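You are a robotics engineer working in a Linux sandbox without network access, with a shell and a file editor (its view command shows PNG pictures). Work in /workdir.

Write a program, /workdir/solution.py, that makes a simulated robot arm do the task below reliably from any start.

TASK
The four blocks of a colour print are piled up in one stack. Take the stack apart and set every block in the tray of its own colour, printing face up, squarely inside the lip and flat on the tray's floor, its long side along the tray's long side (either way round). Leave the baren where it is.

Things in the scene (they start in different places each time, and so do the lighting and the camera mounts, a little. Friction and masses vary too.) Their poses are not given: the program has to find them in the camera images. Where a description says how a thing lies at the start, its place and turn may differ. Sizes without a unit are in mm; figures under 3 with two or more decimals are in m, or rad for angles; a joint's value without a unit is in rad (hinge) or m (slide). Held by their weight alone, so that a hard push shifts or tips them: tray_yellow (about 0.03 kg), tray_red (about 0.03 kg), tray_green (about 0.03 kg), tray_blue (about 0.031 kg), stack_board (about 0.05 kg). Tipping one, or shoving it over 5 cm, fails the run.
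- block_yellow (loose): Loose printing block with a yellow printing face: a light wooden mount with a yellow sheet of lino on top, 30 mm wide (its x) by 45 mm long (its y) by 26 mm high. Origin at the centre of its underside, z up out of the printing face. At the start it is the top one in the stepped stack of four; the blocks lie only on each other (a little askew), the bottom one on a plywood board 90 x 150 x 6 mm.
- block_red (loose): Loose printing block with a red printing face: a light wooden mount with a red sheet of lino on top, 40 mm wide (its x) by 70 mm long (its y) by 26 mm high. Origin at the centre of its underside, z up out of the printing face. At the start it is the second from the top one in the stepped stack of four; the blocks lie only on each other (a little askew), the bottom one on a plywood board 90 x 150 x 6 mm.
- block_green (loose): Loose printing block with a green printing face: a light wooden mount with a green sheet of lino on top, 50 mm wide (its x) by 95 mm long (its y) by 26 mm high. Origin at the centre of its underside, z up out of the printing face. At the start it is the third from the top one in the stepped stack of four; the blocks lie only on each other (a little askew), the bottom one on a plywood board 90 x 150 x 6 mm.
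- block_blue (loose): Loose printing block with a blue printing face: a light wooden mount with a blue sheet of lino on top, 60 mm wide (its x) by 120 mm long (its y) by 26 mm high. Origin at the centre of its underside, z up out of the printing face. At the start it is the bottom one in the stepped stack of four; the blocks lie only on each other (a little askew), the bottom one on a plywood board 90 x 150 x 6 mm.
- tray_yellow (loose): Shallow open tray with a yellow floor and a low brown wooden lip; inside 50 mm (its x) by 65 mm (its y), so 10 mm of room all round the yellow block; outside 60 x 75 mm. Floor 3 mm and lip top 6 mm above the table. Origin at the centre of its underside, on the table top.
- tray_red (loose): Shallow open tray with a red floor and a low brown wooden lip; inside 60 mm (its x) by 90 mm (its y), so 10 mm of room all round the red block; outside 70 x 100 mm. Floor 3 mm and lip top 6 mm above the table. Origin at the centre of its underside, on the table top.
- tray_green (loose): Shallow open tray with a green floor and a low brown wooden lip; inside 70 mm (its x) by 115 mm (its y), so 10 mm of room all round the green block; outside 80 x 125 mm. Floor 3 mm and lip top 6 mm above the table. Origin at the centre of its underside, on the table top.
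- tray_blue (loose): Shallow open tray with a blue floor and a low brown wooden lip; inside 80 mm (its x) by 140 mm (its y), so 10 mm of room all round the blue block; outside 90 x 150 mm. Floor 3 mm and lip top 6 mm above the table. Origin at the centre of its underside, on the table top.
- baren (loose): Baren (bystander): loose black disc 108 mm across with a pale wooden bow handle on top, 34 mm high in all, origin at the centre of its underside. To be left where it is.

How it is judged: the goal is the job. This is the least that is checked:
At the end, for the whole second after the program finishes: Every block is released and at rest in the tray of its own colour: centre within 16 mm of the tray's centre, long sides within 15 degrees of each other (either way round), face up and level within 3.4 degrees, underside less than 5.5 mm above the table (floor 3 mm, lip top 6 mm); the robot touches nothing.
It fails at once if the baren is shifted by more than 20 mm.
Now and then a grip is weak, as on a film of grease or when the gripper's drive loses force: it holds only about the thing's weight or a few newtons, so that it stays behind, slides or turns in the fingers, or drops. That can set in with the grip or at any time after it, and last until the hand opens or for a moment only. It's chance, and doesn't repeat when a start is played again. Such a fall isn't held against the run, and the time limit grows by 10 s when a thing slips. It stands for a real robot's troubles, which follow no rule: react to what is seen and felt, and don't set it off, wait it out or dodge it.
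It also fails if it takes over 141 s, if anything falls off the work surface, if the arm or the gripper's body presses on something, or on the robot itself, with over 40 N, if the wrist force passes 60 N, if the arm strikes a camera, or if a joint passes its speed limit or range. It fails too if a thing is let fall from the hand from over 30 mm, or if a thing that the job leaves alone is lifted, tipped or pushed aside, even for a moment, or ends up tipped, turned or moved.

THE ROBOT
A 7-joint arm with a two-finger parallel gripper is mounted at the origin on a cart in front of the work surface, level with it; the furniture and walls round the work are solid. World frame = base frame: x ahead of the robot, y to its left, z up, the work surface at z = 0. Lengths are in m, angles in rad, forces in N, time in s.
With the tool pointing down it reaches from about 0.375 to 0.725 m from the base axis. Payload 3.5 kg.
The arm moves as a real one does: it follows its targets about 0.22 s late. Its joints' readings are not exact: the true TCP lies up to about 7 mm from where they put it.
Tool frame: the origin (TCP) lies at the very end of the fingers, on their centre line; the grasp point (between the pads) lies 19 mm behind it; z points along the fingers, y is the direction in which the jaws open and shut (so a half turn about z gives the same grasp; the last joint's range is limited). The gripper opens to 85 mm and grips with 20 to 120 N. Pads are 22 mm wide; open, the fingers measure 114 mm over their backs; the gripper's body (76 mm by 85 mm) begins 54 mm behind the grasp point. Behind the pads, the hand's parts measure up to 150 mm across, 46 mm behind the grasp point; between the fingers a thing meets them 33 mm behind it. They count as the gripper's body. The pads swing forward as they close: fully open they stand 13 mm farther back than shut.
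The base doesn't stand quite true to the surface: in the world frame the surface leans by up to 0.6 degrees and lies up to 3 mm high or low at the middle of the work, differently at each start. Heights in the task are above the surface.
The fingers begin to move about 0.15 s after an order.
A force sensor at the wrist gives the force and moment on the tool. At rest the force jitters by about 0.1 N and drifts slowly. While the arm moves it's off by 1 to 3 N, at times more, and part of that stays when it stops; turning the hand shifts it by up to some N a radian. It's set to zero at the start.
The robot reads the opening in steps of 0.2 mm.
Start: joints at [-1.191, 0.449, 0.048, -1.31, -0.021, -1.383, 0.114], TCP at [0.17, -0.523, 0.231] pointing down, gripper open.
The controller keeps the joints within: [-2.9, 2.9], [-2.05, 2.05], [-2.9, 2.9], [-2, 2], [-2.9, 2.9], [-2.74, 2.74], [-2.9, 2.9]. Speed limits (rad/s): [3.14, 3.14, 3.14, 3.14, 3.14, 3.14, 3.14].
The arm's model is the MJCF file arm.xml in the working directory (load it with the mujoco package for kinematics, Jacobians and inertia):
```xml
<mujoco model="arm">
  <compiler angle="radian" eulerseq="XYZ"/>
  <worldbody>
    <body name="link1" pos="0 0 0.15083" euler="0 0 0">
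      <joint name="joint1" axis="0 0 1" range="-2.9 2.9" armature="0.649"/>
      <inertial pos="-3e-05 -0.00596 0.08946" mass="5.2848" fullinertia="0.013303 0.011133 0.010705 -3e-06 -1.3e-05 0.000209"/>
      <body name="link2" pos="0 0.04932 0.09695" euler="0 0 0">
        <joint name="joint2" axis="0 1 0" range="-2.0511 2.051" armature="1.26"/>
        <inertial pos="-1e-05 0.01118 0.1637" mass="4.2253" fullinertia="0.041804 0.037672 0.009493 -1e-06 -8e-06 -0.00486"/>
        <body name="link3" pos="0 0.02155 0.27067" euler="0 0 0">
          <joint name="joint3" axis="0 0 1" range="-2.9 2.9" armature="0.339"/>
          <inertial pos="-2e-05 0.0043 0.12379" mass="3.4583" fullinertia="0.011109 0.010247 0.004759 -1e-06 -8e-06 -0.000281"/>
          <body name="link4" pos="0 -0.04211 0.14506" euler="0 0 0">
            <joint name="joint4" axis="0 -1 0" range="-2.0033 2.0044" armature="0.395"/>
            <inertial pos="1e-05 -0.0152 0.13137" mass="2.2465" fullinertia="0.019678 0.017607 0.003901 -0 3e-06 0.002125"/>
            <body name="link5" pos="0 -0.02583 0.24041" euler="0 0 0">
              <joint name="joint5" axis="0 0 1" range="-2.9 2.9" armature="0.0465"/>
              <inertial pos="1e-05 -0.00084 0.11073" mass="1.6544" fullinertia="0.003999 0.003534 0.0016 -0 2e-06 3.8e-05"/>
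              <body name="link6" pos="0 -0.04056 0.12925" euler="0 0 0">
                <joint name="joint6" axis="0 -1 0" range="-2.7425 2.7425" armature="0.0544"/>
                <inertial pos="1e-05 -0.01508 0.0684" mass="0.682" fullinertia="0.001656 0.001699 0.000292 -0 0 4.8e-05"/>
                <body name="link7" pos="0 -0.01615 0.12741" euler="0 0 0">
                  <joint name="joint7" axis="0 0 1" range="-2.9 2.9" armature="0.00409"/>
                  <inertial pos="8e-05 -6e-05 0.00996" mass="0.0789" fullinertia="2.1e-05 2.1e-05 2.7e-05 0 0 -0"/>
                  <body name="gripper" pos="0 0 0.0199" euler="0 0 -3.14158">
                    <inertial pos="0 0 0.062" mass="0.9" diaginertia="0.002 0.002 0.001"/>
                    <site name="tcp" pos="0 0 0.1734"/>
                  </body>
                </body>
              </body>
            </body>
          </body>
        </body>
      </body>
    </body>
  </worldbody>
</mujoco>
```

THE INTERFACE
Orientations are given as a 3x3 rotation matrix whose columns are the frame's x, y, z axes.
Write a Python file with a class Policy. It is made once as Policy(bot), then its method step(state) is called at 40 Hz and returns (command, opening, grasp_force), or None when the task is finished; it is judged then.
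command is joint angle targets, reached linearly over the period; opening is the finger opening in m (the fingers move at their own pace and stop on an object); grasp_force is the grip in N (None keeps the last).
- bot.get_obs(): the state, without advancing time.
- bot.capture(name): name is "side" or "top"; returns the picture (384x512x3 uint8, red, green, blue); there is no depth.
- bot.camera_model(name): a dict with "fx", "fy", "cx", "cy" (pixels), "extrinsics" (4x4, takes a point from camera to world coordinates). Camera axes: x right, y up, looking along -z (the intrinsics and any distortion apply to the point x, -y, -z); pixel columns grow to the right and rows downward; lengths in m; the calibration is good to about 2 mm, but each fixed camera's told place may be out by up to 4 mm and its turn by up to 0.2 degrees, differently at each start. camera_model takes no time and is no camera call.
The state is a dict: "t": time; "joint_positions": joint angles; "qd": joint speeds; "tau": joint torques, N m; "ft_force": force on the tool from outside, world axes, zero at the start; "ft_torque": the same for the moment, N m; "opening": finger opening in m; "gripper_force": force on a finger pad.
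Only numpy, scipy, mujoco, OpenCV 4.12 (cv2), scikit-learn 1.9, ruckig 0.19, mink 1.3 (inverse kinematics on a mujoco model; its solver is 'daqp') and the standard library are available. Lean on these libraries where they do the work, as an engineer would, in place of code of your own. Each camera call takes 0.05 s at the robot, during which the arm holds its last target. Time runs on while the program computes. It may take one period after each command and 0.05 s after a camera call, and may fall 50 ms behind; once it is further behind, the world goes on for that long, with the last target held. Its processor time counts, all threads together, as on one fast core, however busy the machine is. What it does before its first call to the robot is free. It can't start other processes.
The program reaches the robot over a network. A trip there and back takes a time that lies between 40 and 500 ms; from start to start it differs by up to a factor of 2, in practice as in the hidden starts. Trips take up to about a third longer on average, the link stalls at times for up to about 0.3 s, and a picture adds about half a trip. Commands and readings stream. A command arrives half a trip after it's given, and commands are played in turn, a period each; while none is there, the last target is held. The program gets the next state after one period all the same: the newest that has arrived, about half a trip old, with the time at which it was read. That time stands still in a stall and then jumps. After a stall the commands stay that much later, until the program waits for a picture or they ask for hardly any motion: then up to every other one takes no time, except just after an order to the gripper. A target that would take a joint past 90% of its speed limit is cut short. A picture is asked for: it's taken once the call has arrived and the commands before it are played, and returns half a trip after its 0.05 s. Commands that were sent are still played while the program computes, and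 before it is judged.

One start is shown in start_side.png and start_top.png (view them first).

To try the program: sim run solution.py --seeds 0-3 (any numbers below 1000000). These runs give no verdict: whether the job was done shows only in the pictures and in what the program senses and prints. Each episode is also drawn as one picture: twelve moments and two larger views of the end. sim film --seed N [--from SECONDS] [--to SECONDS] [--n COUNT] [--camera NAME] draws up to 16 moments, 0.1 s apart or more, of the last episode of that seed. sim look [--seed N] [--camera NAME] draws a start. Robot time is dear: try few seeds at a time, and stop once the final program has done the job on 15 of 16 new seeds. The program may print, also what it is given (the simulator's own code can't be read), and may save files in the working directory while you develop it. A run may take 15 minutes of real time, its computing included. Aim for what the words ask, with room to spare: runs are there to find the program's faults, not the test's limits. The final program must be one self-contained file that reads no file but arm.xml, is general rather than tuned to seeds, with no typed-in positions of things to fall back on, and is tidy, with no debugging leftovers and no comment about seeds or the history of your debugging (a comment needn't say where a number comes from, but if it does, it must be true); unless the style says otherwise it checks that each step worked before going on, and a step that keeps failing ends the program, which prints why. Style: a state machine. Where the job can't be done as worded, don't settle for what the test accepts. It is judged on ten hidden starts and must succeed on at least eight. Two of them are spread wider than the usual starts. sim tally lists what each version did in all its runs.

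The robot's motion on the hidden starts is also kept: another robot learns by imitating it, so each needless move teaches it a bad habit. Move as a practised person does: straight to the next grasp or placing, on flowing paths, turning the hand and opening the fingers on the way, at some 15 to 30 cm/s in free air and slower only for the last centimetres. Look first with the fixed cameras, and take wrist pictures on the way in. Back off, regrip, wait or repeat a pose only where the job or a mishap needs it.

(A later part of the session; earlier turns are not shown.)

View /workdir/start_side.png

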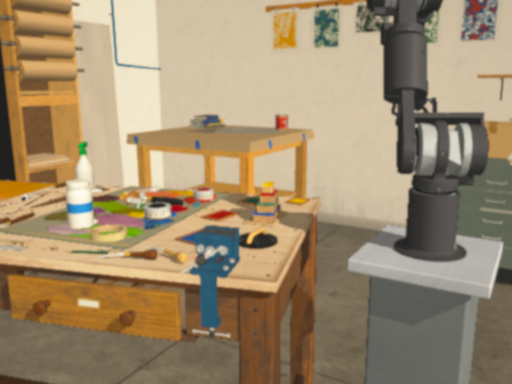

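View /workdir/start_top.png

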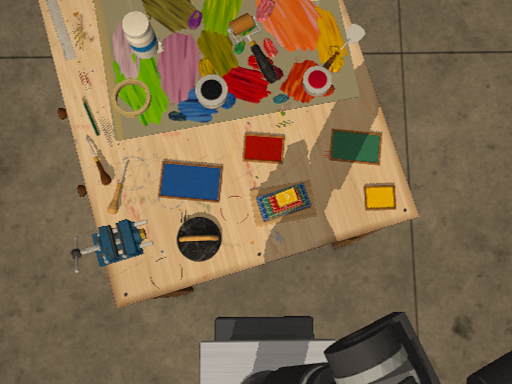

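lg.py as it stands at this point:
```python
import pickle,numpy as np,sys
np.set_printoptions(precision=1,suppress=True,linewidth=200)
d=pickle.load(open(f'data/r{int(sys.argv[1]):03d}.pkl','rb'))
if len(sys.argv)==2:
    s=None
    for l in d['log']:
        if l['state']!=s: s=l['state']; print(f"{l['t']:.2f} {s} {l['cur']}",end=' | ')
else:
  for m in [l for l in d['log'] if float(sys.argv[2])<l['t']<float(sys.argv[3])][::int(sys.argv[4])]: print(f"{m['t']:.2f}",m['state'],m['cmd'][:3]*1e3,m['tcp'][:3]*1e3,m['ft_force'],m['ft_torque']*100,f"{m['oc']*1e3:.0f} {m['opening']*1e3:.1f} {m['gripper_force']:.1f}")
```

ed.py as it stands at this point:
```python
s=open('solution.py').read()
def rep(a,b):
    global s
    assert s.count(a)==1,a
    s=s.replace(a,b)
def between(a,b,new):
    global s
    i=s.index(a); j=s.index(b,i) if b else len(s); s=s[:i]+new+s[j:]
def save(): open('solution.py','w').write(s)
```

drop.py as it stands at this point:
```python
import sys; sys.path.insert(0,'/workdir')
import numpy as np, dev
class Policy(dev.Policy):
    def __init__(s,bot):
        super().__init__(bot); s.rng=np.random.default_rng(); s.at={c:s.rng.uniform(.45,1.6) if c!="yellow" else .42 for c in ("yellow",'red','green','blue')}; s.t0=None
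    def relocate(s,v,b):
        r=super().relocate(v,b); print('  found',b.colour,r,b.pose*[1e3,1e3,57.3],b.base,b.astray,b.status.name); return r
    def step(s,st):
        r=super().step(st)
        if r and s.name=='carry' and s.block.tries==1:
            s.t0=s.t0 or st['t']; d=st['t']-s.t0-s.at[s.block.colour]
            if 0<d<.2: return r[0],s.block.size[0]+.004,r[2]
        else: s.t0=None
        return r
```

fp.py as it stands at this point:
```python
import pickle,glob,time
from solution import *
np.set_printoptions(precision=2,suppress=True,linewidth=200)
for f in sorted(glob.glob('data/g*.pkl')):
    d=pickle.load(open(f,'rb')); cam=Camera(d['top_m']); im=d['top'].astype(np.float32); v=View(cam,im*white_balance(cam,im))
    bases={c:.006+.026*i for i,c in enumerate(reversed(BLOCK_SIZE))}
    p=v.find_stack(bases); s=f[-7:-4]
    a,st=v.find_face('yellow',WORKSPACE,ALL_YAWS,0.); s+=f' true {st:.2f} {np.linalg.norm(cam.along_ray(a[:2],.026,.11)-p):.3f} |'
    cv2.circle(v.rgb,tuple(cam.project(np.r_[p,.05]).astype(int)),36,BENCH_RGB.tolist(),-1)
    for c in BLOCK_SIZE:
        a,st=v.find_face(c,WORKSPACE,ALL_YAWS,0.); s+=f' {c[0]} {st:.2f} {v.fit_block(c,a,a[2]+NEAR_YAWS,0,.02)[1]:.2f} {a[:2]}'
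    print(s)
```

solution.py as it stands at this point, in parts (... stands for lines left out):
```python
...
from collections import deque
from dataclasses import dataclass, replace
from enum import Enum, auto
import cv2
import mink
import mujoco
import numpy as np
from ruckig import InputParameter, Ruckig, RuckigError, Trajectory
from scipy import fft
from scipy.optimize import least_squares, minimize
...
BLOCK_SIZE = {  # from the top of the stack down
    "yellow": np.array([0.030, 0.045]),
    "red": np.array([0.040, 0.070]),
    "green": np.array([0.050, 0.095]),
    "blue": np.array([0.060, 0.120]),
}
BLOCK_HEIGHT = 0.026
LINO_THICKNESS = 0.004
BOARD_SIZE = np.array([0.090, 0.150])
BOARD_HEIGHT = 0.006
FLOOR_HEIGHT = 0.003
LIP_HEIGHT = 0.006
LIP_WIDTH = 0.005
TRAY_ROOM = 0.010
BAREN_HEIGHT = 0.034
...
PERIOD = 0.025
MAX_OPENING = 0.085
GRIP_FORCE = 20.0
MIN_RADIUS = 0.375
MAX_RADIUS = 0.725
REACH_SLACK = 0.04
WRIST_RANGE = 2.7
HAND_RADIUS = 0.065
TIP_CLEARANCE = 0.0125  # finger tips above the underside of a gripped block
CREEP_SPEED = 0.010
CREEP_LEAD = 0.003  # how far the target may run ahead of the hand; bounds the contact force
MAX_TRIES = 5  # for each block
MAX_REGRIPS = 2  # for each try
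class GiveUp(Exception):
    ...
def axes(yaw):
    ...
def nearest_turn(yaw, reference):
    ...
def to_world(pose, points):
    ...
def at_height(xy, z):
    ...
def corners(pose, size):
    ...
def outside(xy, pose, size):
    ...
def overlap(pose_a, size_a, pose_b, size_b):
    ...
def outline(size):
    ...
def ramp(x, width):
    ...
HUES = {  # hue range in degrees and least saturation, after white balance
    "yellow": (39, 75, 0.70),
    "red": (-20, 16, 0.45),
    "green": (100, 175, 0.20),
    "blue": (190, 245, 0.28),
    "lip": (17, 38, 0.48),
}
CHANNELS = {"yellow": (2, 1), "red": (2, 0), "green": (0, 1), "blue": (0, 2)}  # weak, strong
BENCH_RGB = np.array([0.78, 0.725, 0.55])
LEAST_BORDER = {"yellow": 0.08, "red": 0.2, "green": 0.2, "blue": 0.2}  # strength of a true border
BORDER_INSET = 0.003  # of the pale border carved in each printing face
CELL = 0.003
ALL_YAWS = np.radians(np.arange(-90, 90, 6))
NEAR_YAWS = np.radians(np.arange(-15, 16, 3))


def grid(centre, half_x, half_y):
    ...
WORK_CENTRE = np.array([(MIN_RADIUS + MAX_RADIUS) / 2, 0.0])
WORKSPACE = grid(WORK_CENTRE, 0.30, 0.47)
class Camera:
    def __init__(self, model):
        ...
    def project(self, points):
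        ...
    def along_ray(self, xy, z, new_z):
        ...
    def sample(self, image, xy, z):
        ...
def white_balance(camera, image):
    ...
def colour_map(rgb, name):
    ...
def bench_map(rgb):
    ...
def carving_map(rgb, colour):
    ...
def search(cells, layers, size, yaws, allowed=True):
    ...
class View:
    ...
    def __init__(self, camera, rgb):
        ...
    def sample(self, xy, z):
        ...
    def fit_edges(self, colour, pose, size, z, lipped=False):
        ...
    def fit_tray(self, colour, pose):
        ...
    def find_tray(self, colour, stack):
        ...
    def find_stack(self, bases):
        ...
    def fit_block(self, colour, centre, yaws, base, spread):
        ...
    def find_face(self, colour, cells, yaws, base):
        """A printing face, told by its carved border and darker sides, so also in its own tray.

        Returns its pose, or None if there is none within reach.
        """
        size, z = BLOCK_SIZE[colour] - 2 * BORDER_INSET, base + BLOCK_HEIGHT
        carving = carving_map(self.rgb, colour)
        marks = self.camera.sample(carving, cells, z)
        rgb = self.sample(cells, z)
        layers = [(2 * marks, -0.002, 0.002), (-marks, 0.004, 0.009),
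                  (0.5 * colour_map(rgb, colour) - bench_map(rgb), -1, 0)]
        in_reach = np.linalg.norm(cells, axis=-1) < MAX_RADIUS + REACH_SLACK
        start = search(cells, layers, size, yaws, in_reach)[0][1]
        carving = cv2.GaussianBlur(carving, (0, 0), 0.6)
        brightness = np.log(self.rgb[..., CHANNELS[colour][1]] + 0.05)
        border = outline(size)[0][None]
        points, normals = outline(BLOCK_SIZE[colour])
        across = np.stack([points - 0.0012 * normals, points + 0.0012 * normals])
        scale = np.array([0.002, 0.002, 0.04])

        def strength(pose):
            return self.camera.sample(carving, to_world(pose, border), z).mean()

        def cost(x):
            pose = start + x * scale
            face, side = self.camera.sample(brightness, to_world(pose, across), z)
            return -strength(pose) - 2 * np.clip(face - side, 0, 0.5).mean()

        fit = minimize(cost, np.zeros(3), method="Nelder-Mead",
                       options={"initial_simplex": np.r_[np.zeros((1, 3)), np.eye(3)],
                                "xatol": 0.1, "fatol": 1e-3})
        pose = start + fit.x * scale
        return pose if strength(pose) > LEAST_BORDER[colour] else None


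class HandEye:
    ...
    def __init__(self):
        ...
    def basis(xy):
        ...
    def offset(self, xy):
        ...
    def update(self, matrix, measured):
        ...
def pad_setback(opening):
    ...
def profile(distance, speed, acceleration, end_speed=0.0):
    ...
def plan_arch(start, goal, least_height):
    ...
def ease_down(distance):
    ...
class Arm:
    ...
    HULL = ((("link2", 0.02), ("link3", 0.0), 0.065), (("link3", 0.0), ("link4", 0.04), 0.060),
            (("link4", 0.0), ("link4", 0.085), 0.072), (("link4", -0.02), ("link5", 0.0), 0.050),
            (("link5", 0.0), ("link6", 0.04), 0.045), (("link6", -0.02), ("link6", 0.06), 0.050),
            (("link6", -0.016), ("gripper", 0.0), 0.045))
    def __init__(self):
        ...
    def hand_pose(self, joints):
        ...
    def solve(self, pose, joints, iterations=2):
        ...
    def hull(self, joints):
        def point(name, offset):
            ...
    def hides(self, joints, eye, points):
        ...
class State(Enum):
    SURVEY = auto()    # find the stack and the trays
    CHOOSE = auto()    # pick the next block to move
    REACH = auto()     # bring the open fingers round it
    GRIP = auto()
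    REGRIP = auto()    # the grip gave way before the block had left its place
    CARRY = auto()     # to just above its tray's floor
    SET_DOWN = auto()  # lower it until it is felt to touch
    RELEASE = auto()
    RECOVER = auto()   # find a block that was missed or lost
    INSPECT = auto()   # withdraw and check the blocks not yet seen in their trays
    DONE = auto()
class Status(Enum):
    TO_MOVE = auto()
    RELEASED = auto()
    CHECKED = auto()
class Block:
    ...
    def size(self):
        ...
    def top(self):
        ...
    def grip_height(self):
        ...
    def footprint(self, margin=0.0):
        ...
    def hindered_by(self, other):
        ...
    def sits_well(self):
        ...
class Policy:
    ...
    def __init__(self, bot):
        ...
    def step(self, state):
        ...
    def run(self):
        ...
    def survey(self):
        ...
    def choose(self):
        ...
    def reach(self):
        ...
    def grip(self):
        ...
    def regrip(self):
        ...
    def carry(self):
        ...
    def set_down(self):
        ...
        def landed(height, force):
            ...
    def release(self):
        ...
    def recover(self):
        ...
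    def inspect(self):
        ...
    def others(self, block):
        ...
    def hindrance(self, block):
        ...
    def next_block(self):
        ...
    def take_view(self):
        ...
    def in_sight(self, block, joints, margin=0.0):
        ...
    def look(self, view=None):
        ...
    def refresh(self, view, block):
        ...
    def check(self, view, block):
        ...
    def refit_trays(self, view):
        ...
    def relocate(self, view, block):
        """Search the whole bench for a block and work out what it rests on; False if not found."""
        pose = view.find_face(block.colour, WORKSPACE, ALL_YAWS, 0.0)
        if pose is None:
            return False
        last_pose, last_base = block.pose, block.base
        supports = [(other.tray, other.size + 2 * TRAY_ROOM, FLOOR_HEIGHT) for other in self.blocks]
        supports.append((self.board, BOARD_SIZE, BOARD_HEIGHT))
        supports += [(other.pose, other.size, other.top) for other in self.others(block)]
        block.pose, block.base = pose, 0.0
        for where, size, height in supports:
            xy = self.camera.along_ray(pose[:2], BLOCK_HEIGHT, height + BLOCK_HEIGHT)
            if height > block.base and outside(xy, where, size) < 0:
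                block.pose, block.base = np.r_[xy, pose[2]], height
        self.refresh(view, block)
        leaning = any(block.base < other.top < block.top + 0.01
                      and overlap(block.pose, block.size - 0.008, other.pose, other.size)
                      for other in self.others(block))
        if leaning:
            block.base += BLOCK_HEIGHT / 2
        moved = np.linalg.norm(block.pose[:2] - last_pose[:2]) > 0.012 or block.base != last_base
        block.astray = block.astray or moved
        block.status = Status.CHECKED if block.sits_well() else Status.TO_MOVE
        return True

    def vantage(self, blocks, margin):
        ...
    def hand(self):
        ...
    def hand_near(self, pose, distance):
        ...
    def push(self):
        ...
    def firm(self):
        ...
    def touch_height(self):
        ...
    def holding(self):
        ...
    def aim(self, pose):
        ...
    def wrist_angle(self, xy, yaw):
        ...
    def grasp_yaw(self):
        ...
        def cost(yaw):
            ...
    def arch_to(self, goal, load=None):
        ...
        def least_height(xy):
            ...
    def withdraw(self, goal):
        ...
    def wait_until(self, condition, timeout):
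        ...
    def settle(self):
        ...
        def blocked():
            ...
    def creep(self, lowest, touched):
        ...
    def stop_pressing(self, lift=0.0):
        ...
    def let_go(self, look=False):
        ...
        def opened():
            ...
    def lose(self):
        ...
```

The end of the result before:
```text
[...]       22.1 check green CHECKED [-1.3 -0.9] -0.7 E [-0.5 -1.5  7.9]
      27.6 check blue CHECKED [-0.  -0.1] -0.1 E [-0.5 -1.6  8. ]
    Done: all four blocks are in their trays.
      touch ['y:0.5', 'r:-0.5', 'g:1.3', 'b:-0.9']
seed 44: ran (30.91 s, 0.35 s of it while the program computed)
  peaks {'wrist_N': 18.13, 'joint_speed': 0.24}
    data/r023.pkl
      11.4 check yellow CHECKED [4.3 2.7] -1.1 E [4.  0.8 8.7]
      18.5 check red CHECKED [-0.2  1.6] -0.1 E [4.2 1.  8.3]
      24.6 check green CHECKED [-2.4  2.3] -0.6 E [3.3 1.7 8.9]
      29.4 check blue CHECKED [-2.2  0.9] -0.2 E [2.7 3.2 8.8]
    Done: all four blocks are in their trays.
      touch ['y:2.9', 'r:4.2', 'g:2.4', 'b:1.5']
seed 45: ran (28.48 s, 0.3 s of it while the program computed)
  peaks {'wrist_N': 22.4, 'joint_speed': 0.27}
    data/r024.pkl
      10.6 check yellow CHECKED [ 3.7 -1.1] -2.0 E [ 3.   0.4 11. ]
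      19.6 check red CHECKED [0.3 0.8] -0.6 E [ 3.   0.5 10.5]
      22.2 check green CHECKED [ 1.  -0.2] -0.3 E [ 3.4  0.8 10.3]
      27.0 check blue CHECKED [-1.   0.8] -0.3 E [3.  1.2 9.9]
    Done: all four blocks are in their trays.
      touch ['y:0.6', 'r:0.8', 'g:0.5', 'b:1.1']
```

```bash
cd /workdir; python3 - <<'E'
import pickle,cv2,numpy as np
d=pickle.load(open('data/r021.pkl','rb'))
cv2.imwrite('pics/v.png',np.hstack([cv2.resize(p['im'][100:300,110:410],None,fx=3,fy=3,interpolation=cv2.INTER_CUBIC) for p in d['pics'][-2:]])[...,::-1])
E
python3 lg.py 20; echo; python3 lg.py 20 54 59.5 6 | cut -c1-130
```

View /workdir/pics/v.png

```text
0.00 reach yellow | 3.67 grip yellow | 4.16 carry yellow | 5.35 recover yellow | 6.60 reach yellow | 11.59 grip yellow | 12.08 carry yellow | 14.27 set_down yellow | 15.02 release yellow | 15.40 reach red | 18.12 grip red | 18.64 carry red | 20.42 set_down red | 20.83 recover red | 22.14 reach red | 26.37 grip red | 26.87 carry red | 28.19 set_down red | 29.07 release red | 29.52 reach green | 32.22 grip green | 32.73 carry green | 34.40 recover green | 35.38 reach green | 40.16 grip green | 40.68 carry green | 42.98 set_down green | 43.78 release green | 44.23 reach blue | 47.28 grip blue | 47.73 carry blue | 49.23 recover blue | 50.82 reach blue | 55.38 grip blue | 55.80 carry blue | 57.47 set_down blue | 58.98 release blue | 59.33 inspect None | 
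54.15 reach [ 531.8 -181.1   15.6] [ 531.8 -180.9   17.5] [ 0.3 -0.3  0.1] [-1.  -1.8  2.1] 85 85.1 0.0
54.29 reach [ 531.8 -181.1   14.1] [ 531.8 -180.9   16.7] [ 0.1 -0.3 -0.1] [ 0.2 -1.7  0.2] 85 85.1 0.0
54.45 reach [ 531.8 -181.1   12.9] [ 531.8 -181.    15.9] [ 0.2 -0.4  0.2] [ 0.7 -0.6  1.1] 85 85.1 0.0
54.60 reach [ 531.8 -181.1   11.8] [ 531.8 -181.    14.7] [ 0.1 -0.4  0. ] [-0.7 -1.5  2.6] 85 85.1 0.0
54.75 reach [ 531.8 -181.1   10.6] [ 531.8 -181.1   13.5] [ 0.3 -0.3  0.1] [-0.1  0.7  1.9] 85 85.1 0.0
54.89 reach [ 531.8 -181.1    9.5] [ 531.8 -181.1   12.4] [0.3 0.  0.2] [-2.   0.8  0.1] 85 85.1 0.0
55.05 reach [ 531.8 -181.1    8.2] [ 531.8 -181.1   11.2] [ 0.1 -0.3  0.3] [-1.1  0.3  1.2] 85 85.1 0.0
55.20 reach [ 531.8 -181.1    7.4] [ 531.8 -181.     9.9] [0.5 0.1 0.1] [ 0.7 -0.6  2.3] 85 85.1 0.0
55.35 reach [ 531.8 -181.1    7.4] [ 531.8 -181.     8.6] [-0.1  0.1  0.1] [-0.4  0.1 -0.5] 85 85.1 0.0
55.48 grip [ 531.8 -181.1    7.4] [ 531.8 -181.     7.9] [0.2 0.1 0.3] [-0.8 -1.7 -0.3] 0 85.1 0.0
55.64 grip [ 531.8 -181.1    7.4] [ 531.8 -181.     7.6] [0.2 0.  0.3] [ 0.3 -1.1 -0.3] 0 81.5 0.0
55.80 carry [ 531.8 -181.1    7.4] [ 531.2 -180.9    7.7] [0.9 1.3 7.7] [24.7  5.2  0. ] 0 60.8 19.7
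55.95 carry [ 531.8 -181.1   10.5] [ 531.2 -180.9    7.6] [1.  1.3 9.5] [23.3 -4.1  2.4] 0 60.8 21.0
56.09 carry [ 531.1 -180.7   28. ] [ 530.8 -180.9    7.3] [ 0.1  0.3 -0.6] [ 5.5  0.4 -0.3] 0 59.4 28.4
56.23 carry [ 521.1 -175.7   51.2] [ 530.9 -180.9    7.3] [ 0.3  0.1 -1.2] [ 0.  -1.4  1.5] 0 59.4 28.4
56.40 carry [ 500.2 -165.3   62.7] [ 529.8 -180.6   17.7] [ 0.1 -0.5 -1.2] [ 0.5 -1.3  2.4] 0 59.4 28.4
56.55 carry [ 481.9 -156.1   60.2] [ 526.5 -179.6   39. ] [ 0.7 -0.4 -0.7] [ 0.  -5.2  0.5] 0 59.4 28.4
56.70 carry [ 476.4 -153.3   47.2] [ 511.6 -173.5   54.9] [-0.1 -0.3 -1.4] [-1.4 -5.1  0.3] 0 59.4 28.4
56.84 carry [ 476.3 -153.3   33. ] [ 493.9 -162.9   59.8] [-0.3 -0.2 -0.6] [-0.1  0.5  0.8] 0 59.4 28.4
57.00 carry [ 476.3 -153.3   24.7] [ 482.4 -156.1   53.2] [ 0.4 -0.2 -1.3] [0.8 0.2 1.6] 0 59.4 28.4
57.14 carry [ 476.3 -153.3   19. ] [ 479.  -154.3   43.2] [-0.1 -0.1 -1.3] [0.3 0.  1.9] 0 59.4 28.4
57.28 carry [ 476.3 -153.3   15.6] [ 477.3 -153.6   32.5] [ 0.4 -0.4 -1. ] [ 0.6 -0.4  0.7] 0 59.4 28.4
57.45 carry [ 476.3 -153.3   14.4] [ 476.6 -153.4   23.5] [ 0.3  0.  -1.3] [ 0.8 -1.4  0.6] 0 59.4 28.4
57.60 set_down [ 476.3 -153.3   14.4] [ 476.4 -153.3   18.4] [ 0.3 -0.2 -1.3] [ 1.5 -1.8  1.7] 0 59.4 28.4
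57.75 set_down [ 476.3 -153.3   13.3] [ 476.4 -153.3   15.8] [ 0.  0. -1.] [0.1 0.2 0.2] 0 59.4 28.4
57.90 set_down [ 476.3 -153.3   11.8] [ 476.4 -153.3   14.6] [ 0.4 -0.1 -1. ] [ 1.1 -0.6  1.2] 0 59.4 28.4
58.03 set_down [ 476.3 -153.3   10.6] [ 476.4 -153.3   13.6] [ 0.2 -0.  -1.2] [ 0.2 -1.4  0.8] 0 59.4 28.4
58.20 set_down [ 476.3 -153.3    9.1] [ 476.3 -153.3   12.1] [ 0.2  0.2 -1.1] [-0.5 -2.3  0.4] 0 59.4 28.4
58.33 set_down [ 476.3 -153.3    7.9] [ 476.3 -153.3   10.9] [ 0.4 -0.  -1.1] [-1.  -0.1  3.2] 0 59.4 28.4
58.50 set_down [ 476.3 -153.3    6.4] [ 476.3 -153.3    9.4] [ 0.2 -0.2 -1.1] [ 0.3 -1.3  1.4] 0 59.4 28.4
58.65 set_down [ 476.3 -153.3    5.2] [ 476.3 -153.3    8.1] [ 0.2 -0.1 -1.2] [ 0.1 -1.4  1.7] 0 59.4 28.4
58.80 set_down [ 476.3 -153.3    4.4] [ 476.3 -153.3    6.8] [ 0.4  0.1 -1.2] [-0.3 -1.   1. ] 0 59.4 28.4
58.94 set_down [ 476.3 -153.3    4.4] [ 476.3 -153.4    5.6] [ 0.2 -0.3 -1.2] [ 0.8 -2.3  1.5] 0 59.4 28.4
59.10 release [ 476.3 -153.3    5.3] [ 476.3 -153.2    4.8] [ 0.  -0.3 -1.2] [ 0.3 -2.9  1.8] 78 59.4 28.4
59.25 release [ 476.3 -153.3    5.3] [ 476.4 -153.2    4.7] [ 0.1 -0.1  0.2] [ 2.  -2.9  1.2] 78 64.1 0.0
59.38 inspect [ 476.3 -153.3    5.7] [ 476.4 -153.3    4.7] [ 0.2 -0.2  0.1] [ 1.7 -2.   3.2] 78 78.0 0.0
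```

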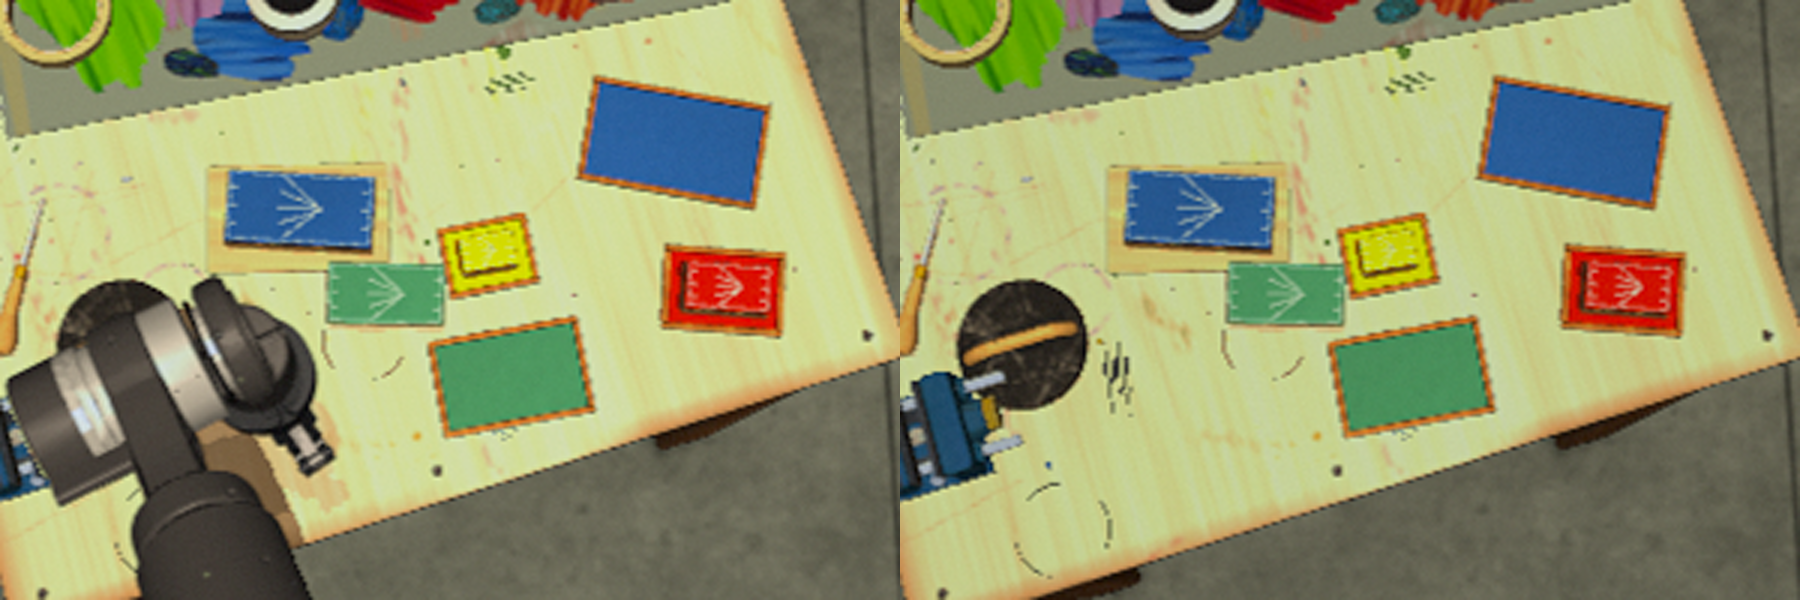

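```bash
cd /workdir; python3 - <<'E'
from ed import *
rep("(0.5 * colour_map(rgb, colour) - bench_map(rgb), -1, 0)]","(2 * marks + 0.5 * colour_map(rgb, colour) - bench_map(rgb), -1, 0)]")
between("        def strength(pose):","        fit = minimize",'''        def cost(x):
            pose = start + x * scale
            face, side = self.camera.sample(brightness, to_world(pose, across), z)
            return (-self.camera.sample(carving, to_world(pose, border), z).mean()
                    - 2 * np.clip(face - side, 0, 0.5).mean())

''')
rep('''        return pose if strength(pose) > LEAST_BORDER[colour] else None
''','''        carved = marks[outside(cells, pose, size) < 0.001].mean()
        self.dbg=carved,pose
        return pose if carved > LEAST_CARVED[colour] else None
''')
between("LEAST_BORDER =","BORDER_INSET",'LEAST_CARVED = {"yellow": 0.05, "red": 0.08, "green": 0.05, "blue": 0.05}  # share of a true face\n')
rep("block.base != last_base","abs(block.base - last_base) > 0.001")
save()
E
cat > fp.py <<'E'
import pickle,glob,time,collections
from solution import *
np.set_printoptions(precision=2,suppress=True,linewidth=200)
F=collections.defaultdict(list);T=collections.defaultdict(list);arm=Arm()
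for f in sorted(glob.glob('data/g*.pkl')):
    d=pickle.load(open(f,'rb')); cam=Camera(d['top_m']); im=d['top'].astype(np.float32); v=View(cam,im*white_balance(cam,im))
    p=v.find_stack({c:.006+.026*i for i,c in enumerate(reversed(BLOCK_SIZE))})
    cv2.circle(v.rgb,tuple(cam.project(np.r_[p,.05]).astype(int)),36,BENCH_RGB.tolist(),-1)
    for c in BLOCK_SIZE: v.find_face(c,WORKSPACE,ALL_YAWS,0.); F[c].append(v.dbg[0])
for f in sorted(glob.glob('data/r*.pkl'))[4:]:
    d=pickle.load(open(f,'rb')); cam=Camera(d['top_m']); P=[p for p in d['pics'] if p['cam']=='top']
    if not P: continue
    g=white_balance(cam,P[0]['im'].astype(np.float32))
    for p in P[2::2]:
        v=View(cam,p['im'].astype(np.float32)*g); B=[Block(**{k:x for k,x in b.items() if k!='leaning'}) for b in p['blocks']]
        for b in B:
            if arm.hides(p['q'],cam.position,b.footprint()) or any(b.hindered_by(o)==4 for o in B) or (b.colour==p['cur'] and p['state']=='recover'): continue
            v.find_face(b.colour,WORKSPACE,ALL_YAWS,0.); e=np.linalg.norm(cam.along_ray(v.dbg[1][:2],.026,b.top)-b.pose[:2]); T[b.colour].append(v.dbg[0])
            if e>.009: print('off',f,p['t'],b.colour,e,v.dbg)
for c in BLOCK_SIZE: print(c,'false',np.sort(F[c])[-4:],'true',np.sort(T[c])[:6],np.median(T[c]),len(T[c]))
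d=pickle.load(open('data/r021.pkl','rb')); cam=Camera(d['top_m']); g=white_balance(cam,d['pics'][0]['im'].astype(np.float32))
for p in d['pics'][-2:]: v=View(cam,p['im'].astype(np.float32)*g); v.find_face('green',WORKSPACE,ALL_YAWS,0.); print(v.dbg, v.fit_block('green',v.dbg[1],v.dbg[1][2]+NEAR_YAWS,0,.02))
d=pickle.load(open('data/r018.pkl','rb')); cam=Camera(d['top_m']); g=white_balance(cam,d['pics'][0]['im'].astype(np.float32))
for p in d['pics'][-2:]: v=View(cam,p['im'].astype(np.float32)*g); v.find_face('yellow',WORKSPACE,ALL_YAWS,0.); print(v.dbg)
E
python3 fp.py
```

```text
yellow false [0.   0.   0.   0.02] true [0.23 0.25 0.26 0.27 0.27 0.27] 0.2991557 37
red false [0.12 0.12 0.12 0.13] true [0.25 0.25 0.27 0.28 0.28 0.29] 0.32653704 28
green false [0.01 0.01 0.01 0.02] true [0.14 0.19 0.19 0.22 0.22 0.23] 0.24080665 20
blue false [0.05 0.05 0.06 0.09] true [0.13 0.14 0.17 0.18 0.19 0.2 ] 0.19238722 10
(np.float32(0.1468576), array([ 0.49,  0.06, -0.01])) (array([ 0.49,  0.06, -0.02]), np.float64(0.8970588235294118))
(np.float32(0.15212776), array([ 0.49,  0.06, -0.01])) (array([ 0.49,  0.06, -0.03]), np.float64(0.9117647058823529))
(np.float32(0.0), array([ 0.47,  0.2 , -1.78]))
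(np.float32(0.0), array([ 0.47,  0.2 , -1.78]))
```

```bash
cd /workdir; python3 - <<'E'
from ed import *
rep("        self.dbg=carved,pose\n","")
between("LEAST_CARVED =","BORDER_INSET",'LEAST_CARVED = {"yellow": 0.05, "red": 0.12, "green": 0.06, "blue": 0.08}  # carved share of a face\n')
rep("axis=-1) < MAX_RADIUS + REACH_SLACK\n        start","axis=-1) < MAX_RADIUS + REACH_SLACK / 2\n        start")
save()
E
sed -n '/^class State/,$p' solution.py; awk 'length>105' solution.py
```

```bash
cd /workdir; for s in 43 46; do sim run drop.py --seeds $s; done
```

```text
class State(Enum):
    SURVEY = auto()    # find the stack and the trays
    CHOOSE = auto()    # pick the next block to move
    REACH = auto()     # bring the open fingers round it
    GRIP = auto()
    REGRIP = auto()    # the grip gave way before the block had left its place
    CARRY = auto()     # to just above its tray's floor
    SET_DOWN = auto()  # lower it until it is felt to touch
    RELEASE = auto()
    RECOVER = auto()   # find a block that was missed or lost
    INSPECT = auto()   # withdraw and check the blocks not yet seen in their trays
    DONE = auto()


class Status(Enum):
    TO_MOVE = auto()
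    RELEASED = auto()
    CHECKED = auto()


@dataclass
class Block:
    colour: str
    pose: np.ndarray
    base: float  # height of its underside
    tray: np.ndarray = None
    status: Status = Status.TO_MOVE
    tries: int = 0
    astray: bool = False  # it has fallen, and may lie tilted or against something
    landing: tuple = None  # (matrix, point): it was set down at point + matrix @ hand-eye error

    @property
    def size(self):
        return BLOCK_SIZE[self.colour]

    @property
    def top(self):
        return self.base + BLOCK_HEIGHT

    @property
    def grip_height(self):
        """The TCP's height above the block's underside."""
        return TIP_CLEARANCE - pad_setback(self.size[0])

    def footprint(self, margin=0.0):
        points = corners(self.pose, self.size + 2 * margin)
        return at_height(np.vstack([points, self.pose[:2]]), self.top)

    def hindered_by(self, other):
        """How much another block is in the way of moving this one: 0 if not at all."""
        if other.base > self.base and overlap(self.pose, self.size - 0.006, other.pose, other.size):
            return 4
        if overlap(self.tray, self.size + TRAY_ROOM, other.pose, other.size):
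            return 2
        fingers = np.array([self.size[0] + 0.064, 0.030])
        return int(other.top > self.base + 0.005 and overlap(self.pose, fingers, other.pose, other.size))

    def sits_well(self):
        """Whether it lies squarely in its tray, clear of the lip all round."""
        gap = -outside(corners(self.pose, self.size), self.tray, self.size + 2 * TRAY_ROOM).max()
        skew = abs(nearest_turn(self.pose[2], self.tray[2]) - self.tray[2])
        return self.base < BLOCK_HEIGHT / 2 and gap > 0.002 and skew < np.radians(8)


class Policy:
    """Each state is a generator that yields once a period and returns the next state."""

    def __init__(self, bot):
        self.arm = Arm()
        self.hand_eye = HandEye()
        self.bot = bot
        self.camera = Camera(bot.camera_model("top"))
        self.reading = bot.get_obs()
        self.joints = np.array(self.reading["joint_positions"])
        self.home = self.arm.hand_pose(self.joints)
        self.target = self.home.copy()
        self.velocity = np.zeros(4)
        self.opening = MAX_OPENING
        self.upward_forces = deque([0.0], maxlen=24)
        self.gains = None
        self.board = None
        self.blocks = []
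        self.block = None
        self.grasp = None  # the hand's pose when it took hold of the block
        self.regrips = 0
        self.machine = self.run()

    def step(self, state):
        self.reading = state
        self.upward_forces.append(state["ft_force"][2])
        if not next(self.machine, False):
            return None
        return self.joints, self.opening, GRIP_FORCE

    def run(self):
        handlers = {
            State.SURVEY: self.survey, State.CHOOSE: self.choose, State.REACH: self.reach,
            State.GRIP: self.grip, State.REGRIP: self.regrip, State.CARRY: self.carry,
            State.SET_DOWN: self.set_down, State.RELEASE: self.release,
            State.RECOVER: self.recover, State.INSPECT: self.inspect,
        }
        state = State.SURVEY
        try:
            while state is not State.DONE:
                outcome = handlers[state]()
                state = outcome if isinstance(outcome, State) else (yield from outcome)
            print("Done: all four blocks are in their trays.")
        except GiveUp as reason:
            print(f"Stopped in {state.name}: {reason}.")

    # ------------------------------------------------------------ states

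    def survey(self):
        bases = {colour: BOARD_HEIGHT + level * BLOCK_HEIGHT
                 for level, colour in enumerate(reversed(BLOCK_SIZE))}
        for _ in range(3):
            view = self.take_view()
            pose, yaws, self.blocks, seen = view.find_stack(bases), ALL_YAWS, [], {}
            for colour in BLOCK_SIZE:
                pose, seen[f"{colour} block"] = view.fit_block(colour, pose, yaws, bases[colour], 0.014)
                yaws = pose[2] + NEAR_YAWS
                self.blocks.append(Block(colour, pose, bases[colour]))
            for block in self.blocks:
                block.tray, seen[f"{block.colour} tray"] = view.find_tray(block.colour, pose)
            self.board = pose
            missing = [name for name, share in seen.items() if share < 0.2]
            if not missing:
                return State.CHOOSE
        raise GiveUp("cannot find the " + ", ".join(missing))

    def choose(self):
        self.block = self.next_block()
        if self.block is None:
            return State.INSPECT
        self.block.tries += 1
        if self.block.tries > MAX_TRIES:
            raise GiveUp(f"the {self.block.colour} block is not in its tray after {MAX_TRIES} tries")
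        self.regrips = 0
        return State.REACH

    def reach(self):
        block = self.block
        self.grasp = np.r_[block.pose[:2] - self.hand_eye.offset(block.pose),
                           block.base + block.grip_height, self.grasp_yaw()]
        if not MIN_RADIUS - REACH_SLACK < np.linalg.norm(self.grasp[:2]) < MAX_RADIUS + REACH_SLACK:
            raise GiveUp(f"the {block.colour} block lies out of reach")
        hindered = self.hindrance(block) > 0
        careful = hindered or block.astray
        opening = min(block.size[0] + (0.016 if hindered else 0.034), MAX_OPENING)
        start_height = self.target[2]
        for pose in self.arch_to(self.grasp + [0, 0, 0.018 if careful else 0, 0]):
            if abs(pose[2] - start_height) > 0.025 or self.velocity[2] < 0:
                self.opening = opening
            if self.push() > 10:
                break
            yield self.aim(pose)
        else:
            if careful:
                if (yield from self.creep(self.grasp[2], lambda height, force: force > 4)):
                    self.stop_pressing(0.002)
                if self.target[2] < self.grasp[2] + 0.013:
                    self.grasp = self.target.copy()
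                    return State.GRIP
            elif (yield from self.settle()):
                return State.GRIP
        print(f"The fingers met something on the way to the {block.colour} block.")
        yield self.stop_pressing(0.003)
        return State.RECOVER

    def grip(self):
        block = self.block
        self.opening = 0.0
        yield True
        self.look()
        yield from self.wait_until(self.firm, 1.0)
        if not -0.004 < self.reading["opening"] - block.size[0] < (0.018 if block.astray else 0.006):
            print(f"The fingers did not close on the {block.colour} block's sides.")
            yield from self.let_go()
            return State.RECOVER
        return State.REGRIP if not self.firm() and self.regrips < MAX_REGRIPS else State.CARRY

    def regrip(self):
        print(f"The grip on the {self.block.colour} block is weak; taking hold again.")
        self.opening = min(self.block.size[0] + 0.018, MAX_OPENING)
        start = self.target
        for share in (1 - np.cos(np.linspace(0, np.pi, 12))) / 2:
            yield self.aim(start + share * (self.grasp - start))
        self.regrips += 1
        yield from self.wait_until(lambda: self.reading["opening"] > self.opening - 0.003, 1.0)
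        if (yield from self.settle()):
            return State.GRIP
        yield self.stop_pressing(0.003)
        return State.RECOVER

    def carry(self):
        block = self.block
        yaw = nearest_turn(block.tray[2], self.grasp[3])
        # The jaws centre the block across its width; along its length it stays as it lay.
        lengthwise = np.outer(axes(yaw)[:, 1], axes(self.grasp[3])[:, 1])
        in_hand = lengthwise @ (block.pose[:2] - self.grasp[:2])
        matrix = HandEye.basis(block.tray) - lengthwise @ HandEye.basis(block.pose)
        xy = block.tray[:2] - in_hand - matrix @ self.hand_eye.error
        block.landing = matrix, xy + in_hand
        goal = np.r_[xy, self.touch_height() + 0.004, yaw]
        weak_periods = 0
        for pose in self.arch_to(goal, load=block):
            if not self.holding():
                return (yield from self.lose())
            weak_periods += not self.firm()
            if weak_periods >= 2 and self.regrips < MAX_REGRIPS and self.hand_near(self.grasp, 0.004):
                return State.REGRIP
            if self.velocity[2] < 0 and np.allclose(pose[:2], xy, atol=0.001):
                if self.push() > 6 and np.linalg.norm(self.hand()[:2] - xy) < 0.01:
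                    self.stop_pressing()
                    break
                if weak_periods >= 2 and pose[2] < goal[2] + 0.012:
                    break  # the block may hang lower than it did
            yield self.aim(pose)
        return State.SET_DOWN

    def set_down(self):
        expected = self.touch_height()

        def landed(height, force):
            if not self.holding():
                return True
            if height > expected + 0.007:
                return force > 10  # a block that has turned in the fingers is pressed level
            # In a weak grip the block slides up the pads, with only a small step in the force.
            step = min(list(self.upward_forces)[-3:]) - np.median(self.upward_forces)
            return force > 3 or step > 1

        yield from self.creep(expected - 0.006, landed)  # any lower, the finger tips near the lip
        if not self.holding():
            return (yield from self.lose())
        self.stop_pressing()
        return State.RELEASE

    def release(self):
        block = self.block
        block.pose, block.base, block.astray = block.tray.copy(), FLOOR_HEIGHT, False
        block.status = Status.RELEASED
        yield from self.let_go(look=True)
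        return State.CHOOSE

    def recover(self):
        block = self.block
        block.landing = None
        near_hand = replace(block, pose=np.r_[self.hand()[:2], block.pose[2]])
        for vantage in (self.vantage([near_hand], margin=0.04), self.home):
            yield from self.withdraw(vantage)
            view = self.take_view()
            self.refit_trays(view)
            if self.relocate(view, block):
                for other in self.others(block):
                    near = overlap(block.pose, block.size + 0.04, other.pose, other.size)
                    if near and other.status is Status.CHECKED:
                        other.status, other.landing = Status.RELEASED, None
                return State.CHOOSE
        raise GiveUp(f"cannot find the {block.colour} block lying face up")

    def inspect(self):
        unchecked = [block for block in self.blocks if block.status is Status.RELEASED]
        yield from self.withdraw(self.vantage(unchecked, margin=TRAY_ROOM))
        view = self.take_view()
        self.look(view)
        unseen = [block.colour for block in unchecked
                  if block.status is Status.RELEASED and not self.relocate(view, block)]
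        if self.next_block():
            return State.CHOOSE
        if unseen:
            raise GiveUp(f"the {unseen[0]} block was set down in its tray but cannot be seen face up")
        return State.DONE

    # ------------------------------------------------------------ order of work

    def others(self, block):
        return [other for other in self.blocks if other is not block]

    def hindrance(self, block):
        return max(block.hindered_by(other) for other in self.others(block))

    def next_block(self):
        """The least hindered block still to move, the nearest among equals; None if there is none."""
        waiting = [block for block in self.blocks if block.status is Status.TO_MOVE]
        return min(waiting, default=None, key=lambda block: (
            self.hindrance(block), np.linalg.norm(block.pose[:2] - self.target[:2])))

    # ------------------------------------------------------------ looking

    def take_view(self):
        image = self.bot.capture("top").astype(np.float32)
        if self.gains is None:
            self.gains = white_balance(self.camera, image)
        return View(self.camera, image * self.gains)

    def in_sight(self, block, joints, margin=0.0):
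        return not self.arm.hides(joints, self.camera.position, block.footprint(margin))

    def look(self, view=None):
        """Check the blocks just set down and refresh the next one, where the arm hides nothing."""
        upcoming = self.next_block()
        for block in self.blocks:
            wanted = block.status is Status.RELEASED or block is upcoming
            if wanted and self.in_sight(block, self.joints):
                view = view or self.take_view()
                if block is upcoming:
                    self.refresh(view, block)
                else:
                    self.check(view, block)

    def refresh(self, view, block):
        if overlap(block.pose, block.size, block.tray, block.size + 2 * TRAY_ROOM):
            return
        pose, seen = view.fit_block(block.colour, block.pose, block.pose[2] + NEAR_YAWS, block.base, 0.02)
        if seen > 0.6:
            block.pose = pose

    def check(self, view, block):
        half = block.size[1] / 2 + 0.03
        pose = view.find_face(block.colour, grid(block.tray, half, half),
                              block.tray[2] + NEAR_YAWS, FLOOR_HEIGHT)
        if pose is None:
            return
        block.pose = pose
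        if block.landing:
            matrix, point = block.landing
            self.hand_eye.update(matrix, pose[:2] - point)
        block.status = Status.CHECKED if block.sits_well() else Status.TO_MOVE
        if block.status is Status.TO_MOVE:
            print(f"The {block.colour} block is not squarely in its tray.")

    def refit_trays(self, view):
        for block in self.blocks:
            pose, seen = view.fit_tray(block.colour, block.tray)
            if seen > 0.6:
                block.tray = pose

    def relocate(self, view, block):
        """Search the whole bench for a block and work out what it rests on; False if not found."""
        pose = view.find_face(block.colour, WORKSPACE, ALL_YAWS, 0.0)
        if pose is None:
            return False
        last_pose, last_base = block.pose, block.base
        supports = [(other.tray, other.size + 2 * TRAY_ROOM, FLOOR_HEIGHT) for other in self.blocks]
        supports.append((self.board, BOARD_SIZE, BOARD_HEIGHT))
        supports += [(other.pose, other.size, other.top) for other in self.others(block)]
        block.pose, block.base = pose, 0.0
        for where, size, height in supports:
            xy = self.camera.along_ray(pose[:2], BLOCK_HEIGHT, height + BLOCK_HEIGHT)
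            if height > block.base and outside(xy, where, size) < 0:
                block.pose, block.base = np.r_[xy, pose[2]], height
        self.refresh(view, block)
        leaning = any(block.base < other.top < block.top + 0.01
                      and overlap(block.pose, block.size - 0.008, other.pose, other.size)
                      for other in self.others(block))
        if leaning:
            block.base += BLOCK_HEIGHT / 2
        moved = np.linalg.norm(block.pose[:2] - last_pose[:2]) > 0.012 or abs(block.base - last_base) > 0.001
        block.astray = block.astray or moved
        block.status = Status.CHECKED if block.sits_well() else Status.TO_MOVE
        return True

    def vantage(self, blocks, margin):
        """The nearest raised hand pose that leaves the blocks in the camera's sight."""
        radius = np.clip(np.linalg.norm(self.target[:2]), 0.42, 0.6)
        bearing = np.arctan2(self.target[1], self.target[0])
        height = max(block.top for block in self.blocks) + 0.06
        joints = {1: self.joints, -1: self.joints}
        for swing in np.arange(0.15, 1.5, 0.1):
            for side in joints:
                if abs(bearing + side * swing) > 1.0:
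                    continue
                pose = np.r_[radius * axes(bearing + side * swing)[:, 0], height,
                             self.target[3] + side * swing]
                joints[side] = self.arm.solve(pose, joints[side], iterations=3)
                if all(self.in_sight(block, joints[side], margin) for block in blocks):
                    return pose
        return self.home

    # ------------------------------------------------------------ feeling

    def hand(self):
        return self.arm.hand_pose(self.reading["joint_positions"])

    def hand_near(self, pose, distance):
        return np.linalg.norm(self.hand()[:3] - pose[:3]) < distance

    def push(self):
        """Upward force on the tool, above what the sensor has read of late."""
        return self.upward_forces[-1] - np.median(self.upward_forces)

    def firm(self):
        return self.reading["gripper_force"] > 0.75 * GRIP_FORCE

    def touch_height(self):
        """The TCP's height at which the held block should meet its tray's floor."""
        return FLOOR_HEIGHT + self.grasp[2] - self.block.base

    def holding(self):
        return self.reading["opening"] > self.block.size[0] - 0.004

    # ------------------------------------------------------------ moving

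    def aim(self, pose):
        self.velocity = (pose - self.target) / PERIOD
        self.target = pose
        self.joints = self.arm.solve(pose, self.joints)
        return True

    def wrist_angle(self, xy, yaw):
        """Roughly the last joint's angle with the hand over xy at this yaw."""
        swing = np.arctan2(xy[1], xy[0]) - np.arctan2(self.target[1], self.target[0])
        return self.joints[6] + swing - (yaw - self.target[3])

    def grasp_yaw(self):
        """Of the equal grasps, the nearest that keeps the wrist in range for the work to come."""
        def cost(yaw):
            total = abs(yaw - self.target[3])
            for block in self.blocks:
                for pose in (block.pose, block.tray) if block.status is Status.TO_MOVE else ():
                    if abs(self.wrist_angle(pose, nearest_turn(pose[2], yaw))) > WRIST_RANGE:
                        total += 100 if block is self.block else 4
            return total

        return min(nearest_turn(self.block.pose[2], self.target[3]) + np.pi * np.arange(-1, 2), key=cost)

    def arch_to(self, goal, load=None):
        """A path to the goal that clears the blocks, the lips and, wherever it lies, the baren."""
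        start = self.target
        hang = start[2] - load.base if load else 0.0
        radius = max(HAND_RADIUS, load.size[1] / 2 + 0.01 if load else 0)

        def least_height(xy):
            from_ends = np.minimum(*(np.linalg.norm(xy - end[:2], axis=1) for end in (start, goal)))
            height = np.where(from_ends > 0.015, BAREN_HEIGHT, LIP_HEIGHT + 0.004)
            for block in self.blocks:
                if block is not load:
                    near = outside(xy, block.pose, block.size) < radius
                    height = np.maximum(height, near * block.top)
            height += hang + 0.010
            if load:  # rise straight at first, so that a block that stays behind is not dragged
                leaving = np.linalg.norm(xy - start[:2], axis=1) < 0.015
                height = np.maximum(height, leaving * (start[2] + 0.016))
            return height

        return plan_arch(start, goal, least_height)

    def withdraw(self, goal):
        goal = np.r_[goal[:3], nearest_turn(goal[3], self.target[3])]
        if abs(self.wrist_angle(goal, goal[3])) > WRIST_RANGE:
            goal[3] += np.pi * np.sign(self.wrist_angle(goal, goal[3]))
        for pose in self.arch_to(goal):
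            yield self.aim(pose)
        yield from self.wait_until(lambda: self.hand_near(goal, 0.015), 1.0)

    def wait_until(self, condition, timeout):
        """Hold the target until the condition is met; returns whether it was."""
        for _ in range(round(timeout / PERIOD)):
            if condition():
                return True
            yield True
        return False

    def settle(self):
        """Let the hand catch up with its target; returns False if it meets something."""
        def blocked():
            return self.push() > 8

        ended = yield from self.wait_until(lambda: blocked() or self.hand_near(self.target, 0.004), 1.5)
        return ended and not blocked()

    def creep(self, lowest, touched):
        """Go down slowly until touched(height, upward force) holds; returns whether it did."""
        free_force = np.median(self.upward_forces)
        for _ in range(round(8 / PERIOD)):
            height = self.hand()[2]
            if touched(height, self.upward_forces[-1] - free_force):
                return True
            if height < lowest + 0.001:
                break
            z = max(self.target[2] - CREEP_SPEED * PERIOD, height - CREEP_LEAD, lowest)
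            yield self.aim(np.r_[self.target[:2], min(z, self.target[2]), self.target[3]])
        return False

    def stop_pressing(self, lift=0.0):
        """Raise the target to the height the hand is really at, plus the lift."""
        self.aim(np.r_[self.target[:2], max(self.hand()[2] + lift, self.target[2]), self.target[3]])
        self.velocity[:] = 0
        return True

    def let_go(self, look=False):
        held = max(self.reading["opening"], self.block.size[0])
        wide = min(held + 0.018, MAX_OPENING)

        def opened():
            return self.reading["opening"] > wide - 0.006

        self.opening = wide
        yield True
        if look:
            self.look()
        if (yield from self.wait_until(opened, 1.0)):
            return
        print("The fingers are caught; easing them and lifting clear.")
        self.opening = min(held + 0.004, wide)
        yield from self.wait_until(lambda: self.reading["opening"] < self.opening + 0.001, 0.6)
        start = self.target
        for rise in profile(0.012, 0.05, 0.3):
            yield self.aim(start + [0, 0, rise, 0])
        self.opening = wide
        if not (yield from self.wait_until(opened, 1.5)):
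            raise GiveUp("the fingers do not open")

    def lose(self):
        """The block has left the fingers: open them, brake, and keep from coming down on it."""
        print(f"The {self.block.colour} block slipped out of the fingers.")
        self.opening = min(self.block.size[0] + 0.018, MAX_OPENING)
        velocity = self.velocity.copy()
        height = max(self.target[2], self.hand()[2] + 0.005)
        for share in np.linspace(1, 0, 10):
            pose = self.target + velocity * share * PERIOD
            pose[2] = self.target[2] + np.clip(height - self.target[2], 0, 0.012)
            yield self.aim(pose)
        return State.RECOVER
        pose, seen = view.fit_block(block.colour, block.pose, block.pose[2] + NEAR_YAWS, block.base, 0.02)
        moved = np.linalg.norm(block.pose[:2] - last_pose[:2]) > 0.012 or abs(block.base - last_base) > 0.001
```

```text
seed 43: ran (63.53 s, 0.64 s of it while the program computed)
  peaks (forces smoothed over 0.04 s; joint_speed as a share of its limit): {'wrist_N': 16.6, 'joint_speed': 0.26}
  printed:
    data/r025.pkl
    The yellow block slipped out of the fingers.
      found yellow True [559.  108.9  -1.9] 0.08399999999999999 True TO_MOVE
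      17.1 check yellow CHECKED [-0.4 -0. ] 1.0 E [-0.4 -0.1 12. ]
    The red block slipped out of the fingers.
      found red True [538.  -32.6   8.8] 0.028999999999999998 True TO_MOVE
    The yellow block is not squarely in its tray.
      28.4 check yellow TO_MOVE [-0.6 -5.7] 8.6 E [-0.4 -0.1 12. ]
      30.8 check red CHECKED [-1.6 -1.1] -0.0 E [-1.2  0.8 11.2]
      35.7 check yellow CHECKED [0.3 0.3] -0.4 E [-1.1  1.  11.1]
    The green block slipped out of the fingers.
      found green True [476.8  25.   11.7] 0.0 True TO_MOVE
      49.2 check yellow CHECKED [1.1 1.5] -3.1 E [-1.1  1.  11.1]
      49.2 check green CHECKED [ 0.2 -1.6] -0.0 E [-1.1  1.2 11.8]
    The blue block slipped out of the fingers.
      found blue True [613.7   2.2  -1. ] 0.0 True TO_MOVE
      62.0 check blue CHECKED [0.2 0.2] 0.1 E [-1.   1.  11.9]
    Done: all four blocks are in their trays.
      touch ['y:0.5', 'r:0.7', 'y:0.3', 'g:-0.4', 'b:0.5']
seed 43 drawn, picture: /workdir/pics/film_54_43.png
1 run
seed 46: ran (54.23 s, 1.02 s of it while the program computed)
  peaks (forces smoothed over 0.04 s; joint_speed as a share of its limit): {'wrist_N': 17.23, 'joint_speed': 0.26}
  printed:
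    data/r026.pkl
    The yellow block slipped out of the fingers.
      found yellow True [ 488.4 -227.8   11.5] 0.08399999999999999 True TO_MOVE
      18.1 check yellow CHECKED [ 0.1 -3.4] 1.3 E [-0.4 -0.2  6.9]
    The red block slipped out of the fingers.
      found red True [630.1 -98.1   8.5] 0.003 True CHECKED
    The green block slipped out of the fingers.
      found green True [418.2 101.6   1.7] 0.0 True TO_MOVE
      39.4 check green CHECKED [-0.1 -0.3] 0.1 E [-0.5 -0.2  6.9]
    The blue block slipped out of the fingers.
      found blue True [502.9 -16.8   3.8] 0.003 True TO_MOVE
      52.8 check blue CHECKED [ 0.8 -0.3] -0.5 E [-0.1 -0.2  7.3]
    Done: all four blocks are in their trays.
      touch ['y:-1.7', 'g:3.4', 'b:-0.7']
seed 46 drawn, picture: /workdir/pics/film_55_46.png
1 run
```

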